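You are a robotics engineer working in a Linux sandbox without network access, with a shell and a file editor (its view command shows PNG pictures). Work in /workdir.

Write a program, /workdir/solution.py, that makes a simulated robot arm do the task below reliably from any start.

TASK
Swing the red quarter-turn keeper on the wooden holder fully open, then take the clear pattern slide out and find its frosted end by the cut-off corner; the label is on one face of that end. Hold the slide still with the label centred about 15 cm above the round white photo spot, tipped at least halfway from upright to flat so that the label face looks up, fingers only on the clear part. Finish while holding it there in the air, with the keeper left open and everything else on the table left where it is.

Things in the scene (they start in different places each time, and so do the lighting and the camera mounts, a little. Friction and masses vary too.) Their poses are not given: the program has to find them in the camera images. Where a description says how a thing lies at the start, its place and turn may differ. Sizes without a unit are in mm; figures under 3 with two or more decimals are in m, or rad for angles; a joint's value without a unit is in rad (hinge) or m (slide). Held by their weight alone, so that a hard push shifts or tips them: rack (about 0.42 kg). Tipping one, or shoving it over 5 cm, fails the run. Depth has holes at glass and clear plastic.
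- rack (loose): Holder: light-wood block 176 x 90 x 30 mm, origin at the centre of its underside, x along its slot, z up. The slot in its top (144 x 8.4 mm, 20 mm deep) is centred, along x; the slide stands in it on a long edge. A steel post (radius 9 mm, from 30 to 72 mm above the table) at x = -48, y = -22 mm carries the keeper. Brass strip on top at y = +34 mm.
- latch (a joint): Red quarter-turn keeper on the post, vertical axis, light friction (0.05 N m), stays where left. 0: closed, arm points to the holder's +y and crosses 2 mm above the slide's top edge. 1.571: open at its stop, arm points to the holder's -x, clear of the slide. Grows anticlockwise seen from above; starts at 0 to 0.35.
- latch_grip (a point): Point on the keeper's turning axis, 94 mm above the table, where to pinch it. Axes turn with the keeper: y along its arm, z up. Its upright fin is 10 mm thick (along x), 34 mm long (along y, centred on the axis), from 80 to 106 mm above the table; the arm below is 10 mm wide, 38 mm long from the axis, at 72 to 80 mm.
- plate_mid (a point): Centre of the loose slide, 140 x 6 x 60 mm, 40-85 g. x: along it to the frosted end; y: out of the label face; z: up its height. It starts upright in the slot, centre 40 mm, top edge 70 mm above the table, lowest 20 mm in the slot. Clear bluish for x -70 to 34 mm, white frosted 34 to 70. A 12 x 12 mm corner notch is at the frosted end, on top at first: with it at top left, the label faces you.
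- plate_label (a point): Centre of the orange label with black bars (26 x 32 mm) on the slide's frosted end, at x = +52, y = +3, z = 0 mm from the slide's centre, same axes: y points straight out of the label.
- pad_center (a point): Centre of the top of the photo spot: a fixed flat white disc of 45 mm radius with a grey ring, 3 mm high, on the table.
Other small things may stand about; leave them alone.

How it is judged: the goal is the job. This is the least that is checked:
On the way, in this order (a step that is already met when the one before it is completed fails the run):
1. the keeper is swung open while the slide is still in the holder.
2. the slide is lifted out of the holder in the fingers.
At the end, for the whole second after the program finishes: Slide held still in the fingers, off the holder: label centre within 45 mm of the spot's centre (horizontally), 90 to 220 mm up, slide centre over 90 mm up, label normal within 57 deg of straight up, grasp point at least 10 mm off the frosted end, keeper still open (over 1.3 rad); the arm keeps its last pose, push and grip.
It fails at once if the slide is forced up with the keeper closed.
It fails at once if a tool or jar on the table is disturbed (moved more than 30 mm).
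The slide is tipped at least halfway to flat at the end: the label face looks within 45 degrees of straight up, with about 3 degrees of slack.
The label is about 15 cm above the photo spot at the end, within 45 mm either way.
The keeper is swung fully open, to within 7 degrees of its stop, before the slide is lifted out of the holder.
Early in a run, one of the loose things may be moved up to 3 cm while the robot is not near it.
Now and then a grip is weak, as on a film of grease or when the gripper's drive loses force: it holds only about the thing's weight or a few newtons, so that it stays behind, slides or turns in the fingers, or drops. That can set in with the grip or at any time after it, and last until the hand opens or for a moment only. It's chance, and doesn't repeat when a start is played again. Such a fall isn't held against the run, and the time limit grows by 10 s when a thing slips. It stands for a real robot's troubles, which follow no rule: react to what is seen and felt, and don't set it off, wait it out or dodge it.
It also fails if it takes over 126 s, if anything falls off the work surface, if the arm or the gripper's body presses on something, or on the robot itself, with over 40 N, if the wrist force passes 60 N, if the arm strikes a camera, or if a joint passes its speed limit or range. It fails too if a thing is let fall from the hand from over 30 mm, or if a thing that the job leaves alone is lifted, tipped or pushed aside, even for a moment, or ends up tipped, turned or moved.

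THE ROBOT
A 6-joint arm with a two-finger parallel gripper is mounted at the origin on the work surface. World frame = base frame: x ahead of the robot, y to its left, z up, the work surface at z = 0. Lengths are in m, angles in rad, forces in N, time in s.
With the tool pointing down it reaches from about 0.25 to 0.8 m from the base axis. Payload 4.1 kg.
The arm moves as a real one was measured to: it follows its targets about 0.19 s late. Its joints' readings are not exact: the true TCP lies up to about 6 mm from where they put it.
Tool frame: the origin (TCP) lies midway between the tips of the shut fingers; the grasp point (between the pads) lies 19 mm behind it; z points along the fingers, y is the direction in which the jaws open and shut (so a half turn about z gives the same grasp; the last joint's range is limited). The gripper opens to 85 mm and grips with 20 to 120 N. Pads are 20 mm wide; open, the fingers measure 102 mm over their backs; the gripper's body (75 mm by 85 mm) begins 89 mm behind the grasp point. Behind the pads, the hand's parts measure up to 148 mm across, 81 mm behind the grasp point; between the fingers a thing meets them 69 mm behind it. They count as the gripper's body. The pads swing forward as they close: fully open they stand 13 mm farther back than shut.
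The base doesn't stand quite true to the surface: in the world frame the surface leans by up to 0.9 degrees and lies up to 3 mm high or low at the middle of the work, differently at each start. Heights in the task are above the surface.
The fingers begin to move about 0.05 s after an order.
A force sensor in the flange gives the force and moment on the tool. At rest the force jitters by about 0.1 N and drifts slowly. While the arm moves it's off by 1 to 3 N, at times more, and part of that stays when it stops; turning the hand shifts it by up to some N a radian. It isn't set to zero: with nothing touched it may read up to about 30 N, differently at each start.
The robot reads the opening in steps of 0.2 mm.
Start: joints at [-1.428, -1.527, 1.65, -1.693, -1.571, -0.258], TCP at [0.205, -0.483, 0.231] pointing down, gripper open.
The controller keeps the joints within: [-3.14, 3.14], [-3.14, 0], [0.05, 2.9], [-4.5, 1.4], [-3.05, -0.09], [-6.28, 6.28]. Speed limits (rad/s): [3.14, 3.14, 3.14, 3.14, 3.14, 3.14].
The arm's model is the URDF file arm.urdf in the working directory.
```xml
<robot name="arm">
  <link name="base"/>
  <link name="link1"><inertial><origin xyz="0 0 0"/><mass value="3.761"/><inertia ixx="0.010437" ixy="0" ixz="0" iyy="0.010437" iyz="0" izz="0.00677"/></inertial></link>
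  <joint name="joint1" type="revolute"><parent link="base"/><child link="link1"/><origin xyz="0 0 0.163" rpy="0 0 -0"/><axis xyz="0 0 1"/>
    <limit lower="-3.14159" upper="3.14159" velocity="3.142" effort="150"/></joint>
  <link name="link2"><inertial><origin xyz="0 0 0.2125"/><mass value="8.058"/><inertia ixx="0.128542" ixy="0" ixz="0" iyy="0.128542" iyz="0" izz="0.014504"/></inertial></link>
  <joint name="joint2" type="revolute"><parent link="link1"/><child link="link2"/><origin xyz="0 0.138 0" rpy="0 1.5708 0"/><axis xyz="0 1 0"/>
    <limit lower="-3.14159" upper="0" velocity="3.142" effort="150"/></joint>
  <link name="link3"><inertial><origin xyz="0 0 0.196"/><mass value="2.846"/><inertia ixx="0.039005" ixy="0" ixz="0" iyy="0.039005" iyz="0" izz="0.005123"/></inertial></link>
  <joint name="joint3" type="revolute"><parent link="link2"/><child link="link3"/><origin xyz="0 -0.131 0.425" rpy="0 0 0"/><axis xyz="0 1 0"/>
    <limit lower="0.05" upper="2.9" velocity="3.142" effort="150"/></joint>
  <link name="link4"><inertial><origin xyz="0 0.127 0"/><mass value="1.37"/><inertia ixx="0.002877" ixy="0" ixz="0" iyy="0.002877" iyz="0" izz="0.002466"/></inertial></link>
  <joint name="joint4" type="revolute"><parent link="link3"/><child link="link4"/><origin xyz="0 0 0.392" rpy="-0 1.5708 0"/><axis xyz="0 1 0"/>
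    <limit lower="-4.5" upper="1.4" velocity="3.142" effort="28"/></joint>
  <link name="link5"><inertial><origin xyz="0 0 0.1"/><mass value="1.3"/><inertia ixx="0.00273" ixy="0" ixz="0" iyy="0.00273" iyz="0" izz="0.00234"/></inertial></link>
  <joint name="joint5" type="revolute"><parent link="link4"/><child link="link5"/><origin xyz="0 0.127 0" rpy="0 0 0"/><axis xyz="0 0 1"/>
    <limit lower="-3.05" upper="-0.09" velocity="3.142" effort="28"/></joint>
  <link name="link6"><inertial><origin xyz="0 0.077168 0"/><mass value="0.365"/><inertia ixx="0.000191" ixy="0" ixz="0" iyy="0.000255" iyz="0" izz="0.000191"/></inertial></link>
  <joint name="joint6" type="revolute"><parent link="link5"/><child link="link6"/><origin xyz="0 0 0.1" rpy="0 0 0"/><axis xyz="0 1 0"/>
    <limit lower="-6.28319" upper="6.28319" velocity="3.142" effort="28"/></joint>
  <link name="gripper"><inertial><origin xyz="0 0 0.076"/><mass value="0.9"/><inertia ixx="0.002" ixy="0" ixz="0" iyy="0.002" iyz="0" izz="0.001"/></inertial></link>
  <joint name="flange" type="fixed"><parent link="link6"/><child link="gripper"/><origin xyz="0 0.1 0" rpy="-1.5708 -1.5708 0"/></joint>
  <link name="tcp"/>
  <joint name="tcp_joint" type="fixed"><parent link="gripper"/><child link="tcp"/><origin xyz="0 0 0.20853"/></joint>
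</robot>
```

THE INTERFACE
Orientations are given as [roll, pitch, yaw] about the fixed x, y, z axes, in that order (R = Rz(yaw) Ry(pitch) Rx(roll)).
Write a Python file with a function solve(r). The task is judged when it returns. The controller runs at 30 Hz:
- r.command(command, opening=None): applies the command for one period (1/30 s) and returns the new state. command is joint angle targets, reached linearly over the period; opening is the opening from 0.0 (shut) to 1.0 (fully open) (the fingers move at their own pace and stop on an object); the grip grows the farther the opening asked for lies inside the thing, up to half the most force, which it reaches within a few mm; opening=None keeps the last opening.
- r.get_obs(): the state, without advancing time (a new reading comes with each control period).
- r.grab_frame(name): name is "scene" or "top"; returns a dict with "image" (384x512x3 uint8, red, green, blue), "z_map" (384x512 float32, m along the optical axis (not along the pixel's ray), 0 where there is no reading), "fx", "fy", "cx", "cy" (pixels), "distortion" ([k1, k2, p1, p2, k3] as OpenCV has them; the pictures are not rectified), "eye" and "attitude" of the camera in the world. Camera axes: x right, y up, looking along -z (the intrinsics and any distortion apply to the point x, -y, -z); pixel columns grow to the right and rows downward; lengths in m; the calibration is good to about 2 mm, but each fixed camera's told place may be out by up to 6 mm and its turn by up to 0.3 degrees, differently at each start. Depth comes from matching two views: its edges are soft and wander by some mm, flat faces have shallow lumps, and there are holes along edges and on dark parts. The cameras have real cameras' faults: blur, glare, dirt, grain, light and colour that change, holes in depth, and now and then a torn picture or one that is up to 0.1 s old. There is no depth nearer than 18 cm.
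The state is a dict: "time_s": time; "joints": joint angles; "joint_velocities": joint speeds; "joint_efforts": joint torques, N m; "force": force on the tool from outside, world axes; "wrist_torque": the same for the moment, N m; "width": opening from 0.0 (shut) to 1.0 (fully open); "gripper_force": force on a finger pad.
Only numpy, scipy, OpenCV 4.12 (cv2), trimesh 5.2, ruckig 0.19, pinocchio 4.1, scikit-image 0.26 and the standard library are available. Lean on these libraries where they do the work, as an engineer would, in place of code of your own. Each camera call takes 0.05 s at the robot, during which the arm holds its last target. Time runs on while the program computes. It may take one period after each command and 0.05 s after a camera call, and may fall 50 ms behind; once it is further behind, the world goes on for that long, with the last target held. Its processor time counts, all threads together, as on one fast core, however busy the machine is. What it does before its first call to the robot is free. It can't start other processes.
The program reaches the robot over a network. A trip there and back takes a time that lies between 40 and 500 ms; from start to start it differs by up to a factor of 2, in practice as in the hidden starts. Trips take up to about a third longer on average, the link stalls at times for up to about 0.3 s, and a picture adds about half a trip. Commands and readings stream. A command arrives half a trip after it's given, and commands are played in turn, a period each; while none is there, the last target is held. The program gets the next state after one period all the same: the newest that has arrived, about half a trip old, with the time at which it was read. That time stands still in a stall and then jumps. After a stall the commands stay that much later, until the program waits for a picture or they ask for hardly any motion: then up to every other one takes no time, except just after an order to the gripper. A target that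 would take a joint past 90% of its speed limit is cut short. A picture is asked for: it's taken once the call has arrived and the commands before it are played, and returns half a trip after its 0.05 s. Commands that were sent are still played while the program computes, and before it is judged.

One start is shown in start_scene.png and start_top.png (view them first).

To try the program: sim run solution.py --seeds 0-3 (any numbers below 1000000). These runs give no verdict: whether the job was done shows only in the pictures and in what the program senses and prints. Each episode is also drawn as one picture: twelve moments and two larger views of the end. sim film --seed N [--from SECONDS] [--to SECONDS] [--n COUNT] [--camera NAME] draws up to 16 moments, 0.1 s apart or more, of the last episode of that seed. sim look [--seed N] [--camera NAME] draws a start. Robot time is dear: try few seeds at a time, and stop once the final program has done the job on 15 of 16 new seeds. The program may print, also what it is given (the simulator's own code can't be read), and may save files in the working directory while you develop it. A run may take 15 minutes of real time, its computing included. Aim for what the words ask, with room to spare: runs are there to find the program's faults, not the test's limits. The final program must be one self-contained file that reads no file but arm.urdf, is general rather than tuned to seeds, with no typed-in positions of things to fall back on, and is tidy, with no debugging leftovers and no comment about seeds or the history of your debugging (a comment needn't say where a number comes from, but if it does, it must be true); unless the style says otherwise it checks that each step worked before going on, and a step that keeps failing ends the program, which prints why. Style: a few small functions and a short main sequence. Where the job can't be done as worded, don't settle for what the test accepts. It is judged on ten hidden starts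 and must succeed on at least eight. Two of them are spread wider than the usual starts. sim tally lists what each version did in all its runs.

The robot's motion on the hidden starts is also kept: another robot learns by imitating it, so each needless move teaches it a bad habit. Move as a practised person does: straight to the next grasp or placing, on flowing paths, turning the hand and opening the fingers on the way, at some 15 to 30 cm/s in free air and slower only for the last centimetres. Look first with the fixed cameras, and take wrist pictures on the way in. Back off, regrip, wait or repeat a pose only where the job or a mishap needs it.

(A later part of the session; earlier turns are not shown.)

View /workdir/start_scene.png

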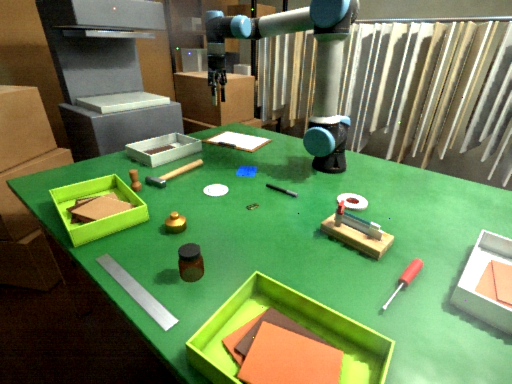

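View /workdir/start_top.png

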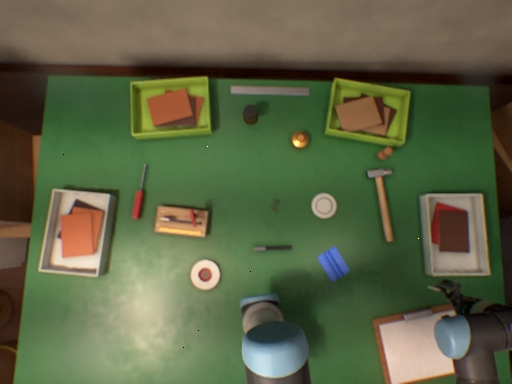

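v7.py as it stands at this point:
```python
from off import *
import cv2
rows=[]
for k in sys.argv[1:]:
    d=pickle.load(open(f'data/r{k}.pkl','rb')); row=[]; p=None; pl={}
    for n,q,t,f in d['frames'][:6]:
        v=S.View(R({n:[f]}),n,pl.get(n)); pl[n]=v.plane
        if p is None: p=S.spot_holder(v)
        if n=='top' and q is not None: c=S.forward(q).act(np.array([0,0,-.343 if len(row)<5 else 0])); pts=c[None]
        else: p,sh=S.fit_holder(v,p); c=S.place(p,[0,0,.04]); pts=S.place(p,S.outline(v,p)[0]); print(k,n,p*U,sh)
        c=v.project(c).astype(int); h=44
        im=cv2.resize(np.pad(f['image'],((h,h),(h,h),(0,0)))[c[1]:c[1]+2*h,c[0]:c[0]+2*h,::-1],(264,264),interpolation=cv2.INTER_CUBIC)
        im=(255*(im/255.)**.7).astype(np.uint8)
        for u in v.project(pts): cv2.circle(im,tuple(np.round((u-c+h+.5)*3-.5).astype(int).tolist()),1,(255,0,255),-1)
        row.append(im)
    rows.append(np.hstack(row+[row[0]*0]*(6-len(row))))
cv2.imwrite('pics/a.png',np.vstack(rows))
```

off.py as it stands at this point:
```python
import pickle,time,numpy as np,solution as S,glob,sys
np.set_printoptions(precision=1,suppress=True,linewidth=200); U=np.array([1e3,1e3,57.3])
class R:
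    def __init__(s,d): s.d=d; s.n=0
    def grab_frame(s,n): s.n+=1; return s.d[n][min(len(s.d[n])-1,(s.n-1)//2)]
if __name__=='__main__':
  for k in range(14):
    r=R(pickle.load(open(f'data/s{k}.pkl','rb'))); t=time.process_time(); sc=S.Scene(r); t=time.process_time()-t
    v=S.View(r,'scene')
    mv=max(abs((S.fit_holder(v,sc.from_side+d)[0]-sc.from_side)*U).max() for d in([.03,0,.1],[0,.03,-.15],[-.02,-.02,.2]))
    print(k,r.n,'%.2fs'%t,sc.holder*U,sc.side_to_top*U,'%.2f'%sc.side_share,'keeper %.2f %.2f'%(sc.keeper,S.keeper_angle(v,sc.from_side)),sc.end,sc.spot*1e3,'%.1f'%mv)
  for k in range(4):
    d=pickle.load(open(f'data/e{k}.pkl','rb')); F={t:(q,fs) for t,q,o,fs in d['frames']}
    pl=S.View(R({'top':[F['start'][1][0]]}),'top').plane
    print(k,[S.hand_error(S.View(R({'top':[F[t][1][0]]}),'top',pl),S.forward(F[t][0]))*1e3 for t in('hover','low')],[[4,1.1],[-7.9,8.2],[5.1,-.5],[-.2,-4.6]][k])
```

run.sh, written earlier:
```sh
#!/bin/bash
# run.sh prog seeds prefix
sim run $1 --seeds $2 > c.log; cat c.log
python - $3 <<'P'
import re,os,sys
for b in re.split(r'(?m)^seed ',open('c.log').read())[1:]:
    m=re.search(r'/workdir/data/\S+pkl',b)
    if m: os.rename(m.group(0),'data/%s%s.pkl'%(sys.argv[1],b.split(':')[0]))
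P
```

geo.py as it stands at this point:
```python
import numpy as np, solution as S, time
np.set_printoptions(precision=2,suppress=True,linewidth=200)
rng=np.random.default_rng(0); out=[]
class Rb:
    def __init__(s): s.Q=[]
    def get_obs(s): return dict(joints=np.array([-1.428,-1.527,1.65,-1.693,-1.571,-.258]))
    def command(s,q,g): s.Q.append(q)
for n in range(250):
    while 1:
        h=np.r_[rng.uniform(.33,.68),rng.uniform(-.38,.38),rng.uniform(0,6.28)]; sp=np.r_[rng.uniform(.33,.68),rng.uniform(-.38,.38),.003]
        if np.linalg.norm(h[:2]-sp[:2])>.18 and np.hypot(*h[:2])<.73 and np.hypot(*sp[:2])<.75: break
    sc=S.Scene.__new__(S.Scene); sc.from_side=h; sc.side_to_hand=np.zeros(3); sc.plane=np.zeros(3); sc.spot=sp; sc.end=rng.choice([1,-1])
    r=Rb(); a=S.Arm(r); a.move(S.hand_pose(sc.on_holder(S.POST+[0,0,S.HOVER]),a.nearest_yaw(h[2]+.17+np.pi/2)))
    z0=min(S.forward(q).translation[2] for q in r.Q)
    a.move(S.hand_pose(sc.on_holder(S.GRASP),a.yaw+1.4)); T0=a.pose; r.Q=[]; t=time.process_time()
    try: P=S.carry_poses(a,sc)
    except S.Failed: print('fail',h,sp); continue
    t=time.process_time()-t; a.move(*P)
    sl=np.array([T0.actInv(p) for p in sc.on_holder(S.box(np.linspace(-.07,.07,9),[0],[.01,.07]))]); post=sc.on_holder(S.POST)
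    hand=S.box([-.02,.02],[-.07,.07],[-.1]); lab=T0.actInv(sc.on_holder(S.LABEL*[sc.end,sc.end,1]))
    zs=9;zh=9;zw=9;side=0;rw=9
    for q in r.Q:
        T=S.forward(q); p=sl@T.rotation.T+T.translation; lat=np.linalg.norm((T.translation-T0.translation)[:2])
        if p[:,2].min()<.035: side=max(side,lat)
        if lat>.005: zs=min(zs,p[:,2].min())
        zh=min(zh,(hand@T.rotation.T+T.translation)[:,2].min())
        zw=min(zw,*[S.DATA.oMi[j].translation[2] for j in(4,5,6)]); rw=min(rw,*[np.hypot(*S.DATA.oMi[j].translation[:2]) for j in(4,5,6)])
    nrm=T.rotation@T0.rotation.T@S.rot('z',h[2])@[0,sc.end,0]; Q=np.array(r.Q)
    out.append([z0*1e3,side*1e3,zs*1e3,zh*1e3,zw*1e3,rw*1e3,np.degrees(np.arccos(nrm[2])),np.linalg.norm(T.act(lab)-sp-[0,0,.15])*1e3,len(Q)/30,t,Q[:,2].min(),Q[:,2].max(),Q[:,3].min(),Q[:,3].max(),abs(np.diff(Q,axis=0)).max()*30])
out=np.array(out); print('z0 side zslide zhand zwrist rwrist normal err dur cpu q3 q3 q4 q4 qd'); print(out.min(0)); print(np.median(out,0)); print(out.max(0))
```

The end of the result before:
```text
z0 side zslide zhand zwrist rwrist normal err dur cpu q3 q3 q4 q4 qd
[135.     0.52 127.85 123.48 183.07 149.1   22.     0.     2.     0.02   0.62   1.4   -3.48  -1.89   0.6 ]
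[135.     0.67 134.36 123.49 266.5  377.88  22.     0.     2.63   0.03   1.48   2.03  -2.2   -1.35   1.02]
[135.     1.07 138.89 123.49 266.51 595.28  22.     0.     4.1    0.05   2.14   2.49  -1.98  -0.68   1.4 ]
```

```bash
cd /workdir; python - <<'E'
s=open('geo.py').read()
s=s.replace("zs=9;","du=9;df=9;zs=9;")
s=s.replace("    nrm=T","""        J=[S.DATA.oMi[j].copy() for j in range(7)]; u=np.linspace(0,1,12)[:,None]
        up=np.r_[J[2].translation+u*(J[2].act(np.array([0,0,.425]))-J[2].translation),u*[0,0,.2]]; fo=J[3].translation+u*(J[4].translation-J[3].translation)
        w6=J[6].translation; ax=T.rotation[:,2]; hd=w6+ax*(-.03+u*.3)
        du=min(du,np.linalg.norm(up[:,None]-np.r_[hd,[J[5].translation]],axis=2).min()); df=min(df,np.linalg.norm(fo[:,None]-hd,axis=2).min())
    nrm=T""").replace("out.append([","out.append([du*1e3,df*1e3,").replace("'z0 side","'d_upper d_fore z0 side")
open('geo.py','w').write(s)
E
OMP_NUM_THREADS=1 python geo.py; ./run.sh dev.py 16-27 r | grep -v -e printed -e pkl -e drawn | sed 's/(forces smoothed.*limit)//'
```

```text
d_upper d_fore z0 side zslide zhand zwrist rwrist normal err dur cpu q3 q3 q4 q4 qd
[206.88 111.32 135.     0.52 127.85 123.48 183.07 149.1   22.     0.     2.     0.02   0.62   1.4   -3.48  -1.89   0.6 ]
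[335.22 141.73 135.     0.67 134.36 123.49 266.5  377.88  22.     0.     2.63   0.03   1.48   2.03  -2.2   -1.35   1.02]
[392.02 160.49 135.     1.07 138.89 123.49 266.51 595.28  22.     0.     4.1    0.17   2.14   2.49  -1.98  -0.68   1.4 ]
seed 16: ran (20.11 s, 0.57 s of it while the program computed)
  peaks : {'wrist_N': 12.18, 'joint_speed': 0.47}
    t 6.0 holder d [ 0.5 -1.1  0.2] post d [ 0.4 -1.2] k 0.13
    holder [ 589.4 -221.9  288. ] align [-0.4 -1.6 -0.2] keeper 0.13 end 1 spot [640. 148.   3.]
    True t 9.0 grip w 8.9 f 21.4
    t 11.7 holder d [0.8 0.8 3.4] post d [-1.5 -1.3] k 1.54
    True t 14.4 grip w 5.2 f 18.8
    t 18.3 label [-9.4 -8.1 -7.6] q [ -27.  -75.  123. -129.  -22.  -10.]
    done: the label is held over the spot
    carry force min 60.3 width 3.2..3.2
seed 17: ran (20.06 s, 0.53 s of it while the program computed)
  peaks : {'wrist_N': 22.36, 'joint_speed': 0.47}
    t 6.5 holder d [ 0.2 -0.2  0.3] post d [ 0.  -0.4] k 0.06
    holder [442.4 103.7 296.3] align [ 0.7 -2.2 -0.3] keeper 0.07 end 1 spot [ 456. -164.    3.]
    True t 9.4 grip w 8.9 f 19.7
    t 12.0 holder d [-1.   2.  -0.1] post d [-0.9  2. ] k 1.60
    True t 14.7 grip w 3.9 f 41.0
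    t 18.3 label [-11.1   7.   -1.8] q [  -1.  -68.  128. -177. -155.  151.]
    done: the label is held over the spot
    carry force min 59.9 width 3.0..3.0
seed 18: ran (21.57 s, 0.53 s of it while the program computed)
  peaks : {'wrist_N': 16.2, 'joint_speed': 0.46}
    t 7.2 holder d [-0.3  0.9 -0.2] post d [-0.2  0.8] k 0.46
    holder [498.3 262.9 226.6] align [-0.1  1.1  0.2] keeper 0.46 end 1 spot [ 496. -240.    3.]
    True t 10.3 grip w 8.9 f 20.0
    t 12.9 holder d [3.6 2.7 1.8] post d [2.  3.2] k 1.57
    True t 15.6 grip w 5.2 f 19.1
    t 19.7 label [-3.8  6.3 -4.9] q [ -10.  -62.  104. -127. -158.    5.]
    done: the label is held over the spot
    carry force min 60.3 width 3.0..3.0
seed 19: ran (23.12 s, 1.27 s of it while the program computed)
  peaks : {'wrist_N': 14.28, 'joint_speed': 0.47}
    t 7.3 holder d [-0.3 -0.4 -0. ] post d [-0.3 -0.4] k 0.20
    holder [523.9 253.  205.9] align [-1.9  2.   0. ] keeper 0.20 end 1 spot [ 396. -152.    3.]
    True t 9.9 grip w 8.9 f 18.6
    t 13.4 holder d [9.  4.6 6.5] post d [4.2 8.1] k 1.48
    t 15.0 holder d [-0.5  0.7  0.3] post d [-0.7  0.8] k 1.59
    True t 17.7 grip w 4.4 f 29.1
    t 21.4 label [ 6.7  7.9 -0.8] q [  -2.  -73.  116. -107. -156.   27.]
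    done: the label is held over the spot
    carry force min 59.8 width 3.0..3.0
seed 20: ran (20.41 s, 0.52 s of it while the program computed)
  peaks : {'wrist_N': 18.13, 'joint_speed': 0.47}
    t 6.3 holder d [ 0.1  0.4 -1. ] post d [-0.5  1.1] k 0.08
    holder [559.8  83.4  19.3] align [5.6 7.5 1. ] keeper 0.07 end 1 spot [ 460. -252.    3.]
    True t 9.3 grip w 8.9 f 18.9
    t 11.9 holder d [-4.4 -3.1  1.7] post d [-3.4 -4.2] k 1.57
    True t 14.8 grip w 4.9 f 18.6
    t 18.5 label [ 2.  -1.4 -1.4] q [-72. -66.  95. -58. -52. -72.]
    done: the label is held over the spot
    carry force min 59.9 width 3.0..3.0
seed 21: ran (19.96 s, 0.78 s of it while the program computed)
  peaks : {'wrist_N': 13.39, 'joint_speed': 0.47}
    t 6.8 holder d [ 0.4 -0.1 -0.1] post d [ 0.4 -0.1] k 0.33
    holder [528.8 278.  210.9] align [-1.7  1.1  0.1] keeper 0.33 end 1 spot [ 568. -244.    3.]
    True t 9.3 grip w 9.1 f 14.1
    t 11.8 holder d [3.9 4.8 1.2] post d [3.  5.4] k 1.58
    True t 14.3 grip w 3.9 f 40.9
    t 18.3 label [ 1.1  3.7 -6.4] q [  -9.  -54.   89. -116. -158.   10.]
    done: the label is held over the spot
    carry force min 60.0 width 3.0..3.0
seed 22: ran (20.72 s, 0.55 s of it while the program computed)
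  peaks : {'wrist_N': 12.44, 'joint_speed': 0.47}
    t 6.7 holder d [ 0.1  0.  -0.1] post d [0.  0.1] k 0.13
    holder [636.2 181.2  53.7] align [ 3.1 -0.7  0.1] keeper 0.13 end 1 spot [448. -84.   3.]
    True t 9.7 grip w 9.1 f 13.5
    t 12.5 holder d [-1.7 -0.7  0.6] post d [-1.2 -0.8] k 1.59
    True t 15.3 grip w 4.4 f 27.7
    t 18.9 label [-5.   3.6 -3.1] q [ -17.  -43.   56.  -38. -114. -100.]
    done: the label is held over the spot
    carry force min 14.7 width 2.7..5.2
seed 23: ran (21.79 s, 0.87 s of it while the program computed)
  peaks : {'wrist_N': 19.59, 'joint_speed': 0.47}
    t 7.7 holder d [-0.1 -0.3  0.1] post d [-0.1 -0.3] k 0.06
    holder [601.6 271.7 220.9] align [-0.1  2.6 -0.1] keeper 0.07 end 1 spot [ 440. -156.    3.]
    True t 10.6 grip w 8.9 f 20.5
    t 13.4 holder d [1.2 0.5 0.1] post d [1.1 0.5] k 1.59
    True t 16.1 grip w 5.2 f 15.7
    t 19.9 label [-4.9  2.  -2.9] q [  -3.  -66.  102.  -92. -153.   37.]
    done: the label is held over the spot
    carry force min 60.3 width 3.2..3.2
seed 24: ran (19.85 s, 0.48 s of it while the program computed)
  peaks : {'wrist_N': 15.54, 'joint_speed': 0.47}
    t 5.7 holder d [-0.1  0.1 -0. ] post d [-0.1  0.1] k 0.33
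    holder [ 601.1 -178.2  351.1] align [ 4.5 -6.1  0. ] keeper 0.33 end 1 spot [612. 256.   3.]
    True t 8.8 grip w 9.1 f 15.0
    t 11.4 holder d [ 0.5 -0.1  0.1] post d [ 0.5 -0.2] k 1.59
    True t 14.2 grip w 5.2 f 15.0
    t 18.0 label [-5.8  5.1 -3.6] q [-17. -65.  98. -79. -31. -48.]
    done: the label is held over the spot
    carry force min 60.0 width 3.0..3.0
seed 25: ran (19.48 s, 0.47 s of it while the program computed)
  peaks : {'wrist_N': 21.24, 'joint_speed': 0.47}
    t 5.8 holder d [-0.7 -1.2  0.3] post d [-0.8 -1.4] k 0.19
    holder [524.2 105.2 326.3] align [ 2.6  1.1 -0.3] keeper 0.20 end 1 spot [ 420. -296.    3.]
    True t 8.6 grip w 8.9 f 20.3
    t 11.3 holder d [-2.3  0.5  0.4] post d [-2.4  0.2] k 1.59
    True t 13.9 grip w 5.2 f 15.9
    t 17.6 label [-0.5  3.7 -6.2] q [-89. -88. 127. -82. -33. -52.]
    done: the label is held over the spot
    carry force min 60.2 width 3.2..3.2
seed 26: ran (19.8 s, 0.63 s of it while the program computed)
  peaks : {'wrist_N': 13.55, 'joint_speed': 0.47}
    t 5.7 holder d [-14.9  -5.6  -1.7] post d [-16.5  -5.8] k 0.36
    holder [ 433.8 -114.9   69.3] align [ 0.7 -2.6  0. ] keeper 0.33 end 1 spot [472. 224.   3.]
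    True t 8.6 grip w 8.9 f 18.1
    t 11.9 holder d [-9.7 10.1  0.7] post d [-9.1 10.2] k 1.58
    True t 14.7 grip w 4.4 f 27.4
    t 18.0 label [0.3 3.  0.5] q [-20. -69. 101. -62. -49. -70.]
    done: the label is held over the spot
    carry force min 57.5 width 2.7..3.0
seed 27: ran (20.76 s, 0.65 s of it while the program computed)
  peaks : {'wrist_N': 19.59, 'joint_speed': 0.46}
    t 7.1 holder d [-0.1  0.1 -0.1] post d [-0.   0.1] k 0.39
    holder [502.  236.8 321.5] align [-2.1  1.4  0.1] keeper 0.39 end 1 spot [ 676. -120.    3.]
    True t 9.9 grip w 8.9 f 20.6
    t 12.6 holder d [1.9 0.5 0.2] post d [1.9 0.3] k 1.59
    True t 15.3 grip w 5.2 f 15.2
    t 18.9 label [ 1.7 -3.3 -4.1] q [ -47.  -70.  125. -159.  -23.   15.]
    done: the label is held over the spot
    carry force min 60.1 width 3.0..3.0
12 run
```

```bash
cd /workdir; python v7.py 26 19 20 22; python - <<'E'
import pickle,numpy as np,solution as S
for k in (22,):
    d=pickle.load(open(f'data/r{k}.pkl','rb'))
    for q,g,o in d['log']:
        if o['time_s']>15 : print('%.2f z %.0f w %.1f f %.1f'%(o['time_s'],S.forward(o['joints']).translation[2]*1e3,o['width']*85,o['gripper_force']),end=' | ')
E
python cal.py $(seq 16 27)
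```

View /workdir/pics/a.png

```text
26 top [ 438.8 -108.2   71.1] 1.0
26 scene [ 457.2 -105.1   72.9] 0.625
26 scene [ 442.2 -110.8   71.6] 0.4782608695652174
26 scene [ 442.6 -110.5   71.3] 0.4927536231884058
26 scene [432.6 -99.7  72. ] 0.4507042253521127
19 top [527.6 254.1 205.9] 0.9888888888888889
19 scene [524.5 248.6 205.6] 0.8947368421052632
19 scene [524.3 248.3 205.6] 0.9052631578947369
19 scene [533.8 253.  212.2] 0.8469387755102041
19 scene [533.3 252.8 212.2] 0.8571428571428571
20 top [558.7  79.8  19.3] 1.0
20 scene [549.5  71.1  19.5] 0.4883720930232558
20 scene [549.6  71.6  18.5] 0.3411764705882353
20 scene [545.2  68.5  20.2] 0.47058823529411764
22 top [635.5 179.2  53.7] 0.978021978021978
22 scene [630.5 184.6  53.5] 0.8165137614678899
22 scene [630.6 184.6  53.4] 0.8348623853211009
22 scene [628.8 183.9  54. ] 0.8715596330275229
15.03 z 42 w 18.9 f 0.0 | 15.07 z 42 w 16.7 f 0.0 | 15.10 z 42 w 14.3 f 0.0 | 15.13 z 42 w 12.0 f 0.0 | 15.17 z 42 w 9.8 f 0.0 | 15.26 z 42 w 6.1 f 0.6 | 15.29 z 42 w 4.4 f 27.7 | 15.32 z 42 w 3.0 f 56.8 | 15.36 z 42 w 2.7 f 60.4 | 15.39 z 42 w 2.7 f 60.4 | 15.45 z 42 w 2.7 f 60.4 | 15.48 z 42 w 2.7 f 60.6 | 15.52 z 42 w 2.7 f 60.6 | 15.55 z 42 w 5.2 f 14.7 | 15.58 z 42 w 5.2 f 14.9 | 15.61 z 42 w 5.2 f 14.9 | 15.61 z 42 w 5.2 f 14.9 | 15.61 z 42 w 5.2 f 14.9 | 15.63 z 42 w 5.2 f 14.8 | 15.67 z 42 w 5.2 f 14.8 | 15.70 z 42 w 5.2 f 14.8 | 15.73 z 42 w 5.2 f 14.8 | 15.77 z 42 w 5.2 f 17.2 | 15.80 z 42 w 4.9 f 17.7 | 15.90 z 42 w 4.9 f 17.7 | 15.93 z 42 w 4.9 f 17.7 | 15.97 z 42 w 4.9 f 17.7 | 16.00 z 42 w 4.9 f 17.7 | 16.03 z 42 w 4.9 f 17.7 | 16.07 z 42 w 4.9 f 17.7 | 16.10 z 42 w 4.9 f 17.7 | 16.13 z 43 w 4.9 f 17.7 | 16.17 z 43 w 4.9 f 17.7 | 16.20 z 44 w 4.9 f 17.7 | 16.23 z 46 w 4.9 f 17.7 | 16.25 z 46 w 4.9 f 17.7 | 16.25 z 46 w 4.9 f 17.7 | 16.27 z 48 w 4.9 f 17.7 | 16.31 z 51 w 4.9 f 17.7 | 16.34 z 54 w 4.9 f 17.7 | 16.38 z 58 w 4.9 f 17.7 | 16.41 z 63 w 4.9 f 17.7 | 16.44 z 68 w 4.9 f 17.7 | 16.51 z 80 w 4.9 f 17.7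 | 16.54 z 87 w 4.9 f 17.7 | 16.57 z 95 w 4.9 f 17.7 | 16.61 z 102 w 4.9 f 17.7 | 16.64 z 110 w 4.9 f 17.7 | 16.68 z 118 w 4.9 f 17.7 | 16.68 z 118 w 4.9 f 17.7 | 16.68 z 118 w 4.9 f 17.7 | 16.70 z 124 w 4.9 f 17.7 | 16.73 z 133 w 4.9 f 17.7 | 16.77 z 140 w 4.9 f 17.7 | 16.80 z 148 w 4.9 f 17.7 | 16.83 z 154 w 4.9 f 17.7 | 16.87 z 159 w 4.9 f 17.7 | 16.99 z 170 w 4.9 f 17.7 | 17.02 z 172 w 4.9 f 17.7 | 17.06 z 173 w 4.9 f 17.7 | 17.09 z 174 w 4.9 f 17.7 | 17.12 z 175 w 4.9 f 17.7 | 17.18 z 176 w 4.9 f 17.7 | 17.21 z 176 w 4.9 f 17.7 | 17.24 z 176 w 4.9 f 17.7 | 17.27 z 177 w 4.9 f 17.7 | 17.31 z 177 w 4.9 f 17.7 | 17.34 z 177 w 4.9 f 17.7 | 17.38 z 177 w 4.9 f 17.7 | 17.41 z 177 w 4.9 f 17.7 | 17.44 z 177 w 4.9 f 17.7 | 17.48 z 176 w 4.9 f 17.7 | 17.51 z 176 w 4.9 f 17.7 | 17.53 z 176 w 4.9 f 17.7 | 17.53 z 176 w 4.9 f 17.7 | 17.57 z 176 w 4.9 f 17.7 | 17.60 z 175 w 4.9 f 17.7 | 17.63 z 175 w 4.9 f 17.7 | 17.67 z 174 w 4.9 f 17.7 | 17.70 z 174 w 4.9 f 17.7 | 17.73 z 173 w 4.9 f 17.7 | 17.82 z 171 w 4.9 f 17.7 | 17.85 z 171 w 4.9 f 17.7 | 17.88 z 170 w 4.9 f 17.7 | 17.92 z 168 w 4.9 f 17.7 | 17.95 z 167 w 4.9 f 17.7 | 17.96 z 167 w 4.9 f 17.7 | 17.97 z 167 w 4.9 f 17.7 | 18.00 z 165 w 4.9 f 17.7 | 18.03 z 164 w 4.9 f 17.7 | 18.07 z 163 w 4.9 f 17.7 | 18.10 z 162 w 4.9 f 17.7 | 18.90 z 153 w 4.9 f 17.7 | 16 [ 553.5 -180.3] [-4.5 -8. ] [0.9 0.4] [1.2 2.5] [-0.9  5. ] [-2.7  6.7] [-4.4  8.8]
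17 [400.5 139.4] [-8.4  7.1] [ 1.9 -4.5] [ 1.2 -2. ] [ 1.1 -3.1] [ 1. -4.] [ 1.  -5.3]
18 [515.8 310.9] [3.1 3.3] [-3.7 -2.6] [-2.9 -3.9] [-4.5 -6.8] [-5.8 -9.7] [ -7.4 -12.7]
19 [559.7 292.1] [4.3 7.3] [-2.8 -4.6] [-0.3 -5.4] [-2.2 -8.4] [ -3.9 -10.7] [ -5.8 -13.6]
20 [516.1  38.8] [-4.3 -6.5] [ 8.9 10.9] [3.7 3. ] [2.2 3.3] [0.9 3.5] [-0.6  3.9]
21 [560.  320.5] [8.1 8.1] [-2.8 -3.5] [-1.  -3.8] [-2.7 -6.6] [-3.8 -9.3] [ -5.7 -11.9]
22 [622.3 130.2] [-2.3 -3.4] [4.8 0.8] [2.2 1.6] [-0.5  0.6] [-3.  -0.6] [-5.9 -1.7]
23 [623.6 317.5] [ 4.5 -4.1] [-1.5  1.5] [-0.7  0. ] [-3.4 -2.7] [-5.8 -4.9] [-8.4 -7.7]
24 [ 546.  -186.4] [-4.6  8.5] [ 3.4 -5.7] [-0.5 -0.1] [-2.3  2.5] [-3.8  4.5] [-5.8  6.8]
25 [470.3 113.6] [-5.3 -2.9] [3.1 1.3] [1.5 1.5] [0.6 0.5] [-0.3 -0.3] [-1.2 -1.1]
27 [453. 248.] [ 4.3 -1.6] [-2.8  0.1] [-0.3 -0.8] [-1.5 -2.8] [-2.6 -4.7] [-3.5 -6.9]
[[ 0.8 -0.5]
 [ 0.4 -0.7]
 [-1.3 -1.7]
 [-2.7 -2.7]
 [-4.3 -3.8]]
[5.9 3.3 5.1 7.2 9.8] [5.9 3.8 4.7 5.9 7.6]
0.335 [ 0.4 -0.7] 3.171554931809895 4.924889281489009
0.337 [-0.1 -0.9] 3.482648210775419 5.262046036470384
0.339 [-0.5 -1.2] 3.838550570048273 5.759305867300046
0.341 [-0.9 -1.4] 4.227961263054544 6.256567161216673
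```

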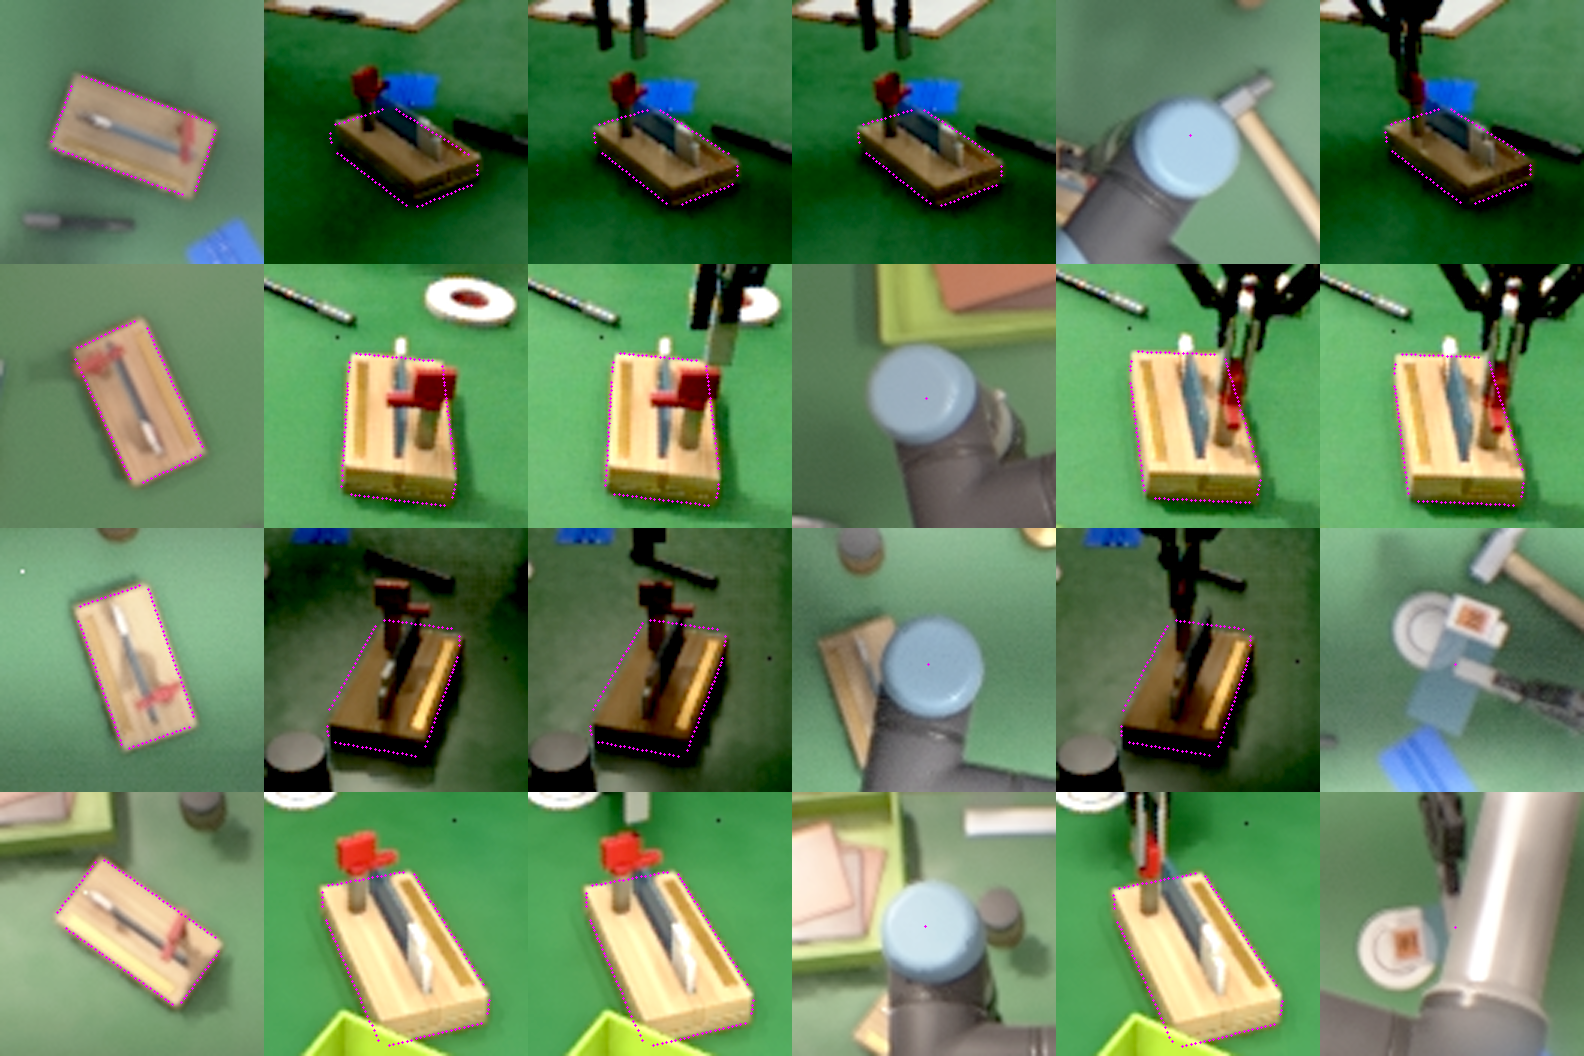

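```bash
cd /workdir; cat > ev.py <<'E'
from off import *
import cv2
D=[]
for k in range(28):
    F=pickle.load(open(f'data/r{k}.pkl','rb'))['frames']
    V=lambda x,pl=None:S.View(R({x[0]:[x[3]]}),x[0],pl)
    T=V(F[0]); s0=V(F[1]); h=[x for x in F if x[0]=='scene' and x[1] is not None][0]
    D.append((k,T,S.spot_holder(T),s0,V(h,s0.plane)))
def mk(c,wl,gate,thr,mode):
    def es(view,uv,n):
        I=np.array([S.sample(x,uv-n) for x in(view.red,view.green,view.blue)]); O=np.array([S.sample(x,uv+n) for x in(view.red,view.green,view.blue)])
        if mode=='log': d=100*(np.log(I+c)-np.log(O+c))
        if mode=='sqrt': d=20*(np.sqrt(I+c)-np.sqrt(O+c))
        if mode=='lin': d=I-O
        if mode=='gain': d=(I-O)*100/(c+((I+O)[:2].mean(axis=(0,1)))/2)
        w=d[0]-d[1]
        return np.where(w>gate,w+wl*np.linalg.norm(d,axis=0),0)*10/thr
    return es
for a in[(0,.2,4,10,'lin'),(0,.2,1.5,4,'lin'),(0,0,1.5,4,'lin'),(5,.2,2,6,'sqrt'),(5,.1,2,6,'sqrt'),(5,0,2,5,'sqrt'),(15,.2,2,6,'log'),(15,.1,2,6,'log'),(15,0,2,5,'log'),(15,.2,2,6,'gain'),(15,.1,2,6,'gain'),(15,0,2,5,'gain')]:
    S.edge_strength=mk(*a); o=[]
    for k,T,r0,s0,s1 in D:
        pt,st=S.fit_holder(T,r0); p0,h0=S.fit_holder(s0,pt); p1,h1=S.fit_holder(s1,p0)
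        o.append([np.linalg.norm((p1-p0)[:2])*1e3,abs(p1-p0)[2]*57.3,np.linalg.norm((pt-p0)[:2])*1e3,abs(pt-p0)[2]*57.3,min(h0,h1)*100,st*100])
    o=np.array(o); print(a,'rms',np.sqrt((o**2).mean(0)),'max',o.max(0)[:4],o.argmax(0)[:4],'min',o.min(0)[4:])
E
OMP_NUM_THREADS=1 python ev.py
```

```text
(0, 0.2, 4, 10, 'lin') rms [ 3.2  0.5  8.8  1.1 79.6 99.2] max [16.   2.  18.6  2.9] [26  4 26 16] min [34.1 95.6]
(0, 0.2, 1.5, 4, 'lin') rms [ 3.6  0.5  8.6  0.9 81.  99.2] max [16.3  1.9 18.7  2.6] [26  4 26  4] min [53.6 95.6]
(0, 0, 1.5, 4, 'lin') rms [ 1.3  0.6  8.4  0.9 80.4 99.2] max [ 5.5  1.6 19.8  2.5] [26  4 26 16] min [52.1 95.5]
(5, 0.2, 2, 6, 'sqrt') rms [ 2.1  0.7  8.   1.  81.9 99.1] max [ 8.2  3.2 16.2  3.2] [26 26 26 26] min [55.6 94.5]
(5, 0.1, 2, 6, 'sqrt') rms [ 2.2  0.6  7.7  0.8 80.7 99.2] max [ 8.9  2.7 15.8  2.4] [26 26 26 26] min [52.8 94.6]
(5, 0, 2, 5, 'sqrt') rms [ 2.2  0.5  7.6  0.8 80.1 99. ] max [ 8.7  1.3 16.2  1.8] [26 26 26 11] min [48.6 89.1]
(15, 0.2, 2, 6, 'log') rms [ 2.5  0.6  7.8  0.8 80.8 98.8] max [ 9.2  1.8 14.8  2.3] [26 26 26 26] min [52.8 87. ]
(15, 0.1, 2, 6, 'log') rms [ 2.5  0.5  7.8  0.8 79.9 99.1] max [10.2  1.7 14.4  2.1] [26 26 26 26] min [51.4 92.4]
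(15, 0, 2, 5, 'log') rms [ 2.1  0.5  7.9  0.8 78.6 98.5] max [ 9.8  1.7 15.1  1.8] [26 26 26 26] min [48.6 84.8]
(15, 0.2, 2, 6, 'gain') rms [ 3.6  0.4  8.7  0.9 81.1 99.2] max [16.3  1.5 18.7  2.2] [26  4 26  4] min [53.6 95.6]
(15, 0.1, 2, 6, 'gain') rms [ 3.1  0.4  8.6  1.1 81.2 99.2] max [15.7  1.6 18.8  2.9] [26  4 26 16] min [56.3 95.5]
(15, 0, 2, 5, 'gain') rms [ 1.3  0.6  8.4  0.9 80.6 99.2] max [ 5.5  1.6 19.8  2.5] [26 26 26 16] min [52.1 95.5]
```

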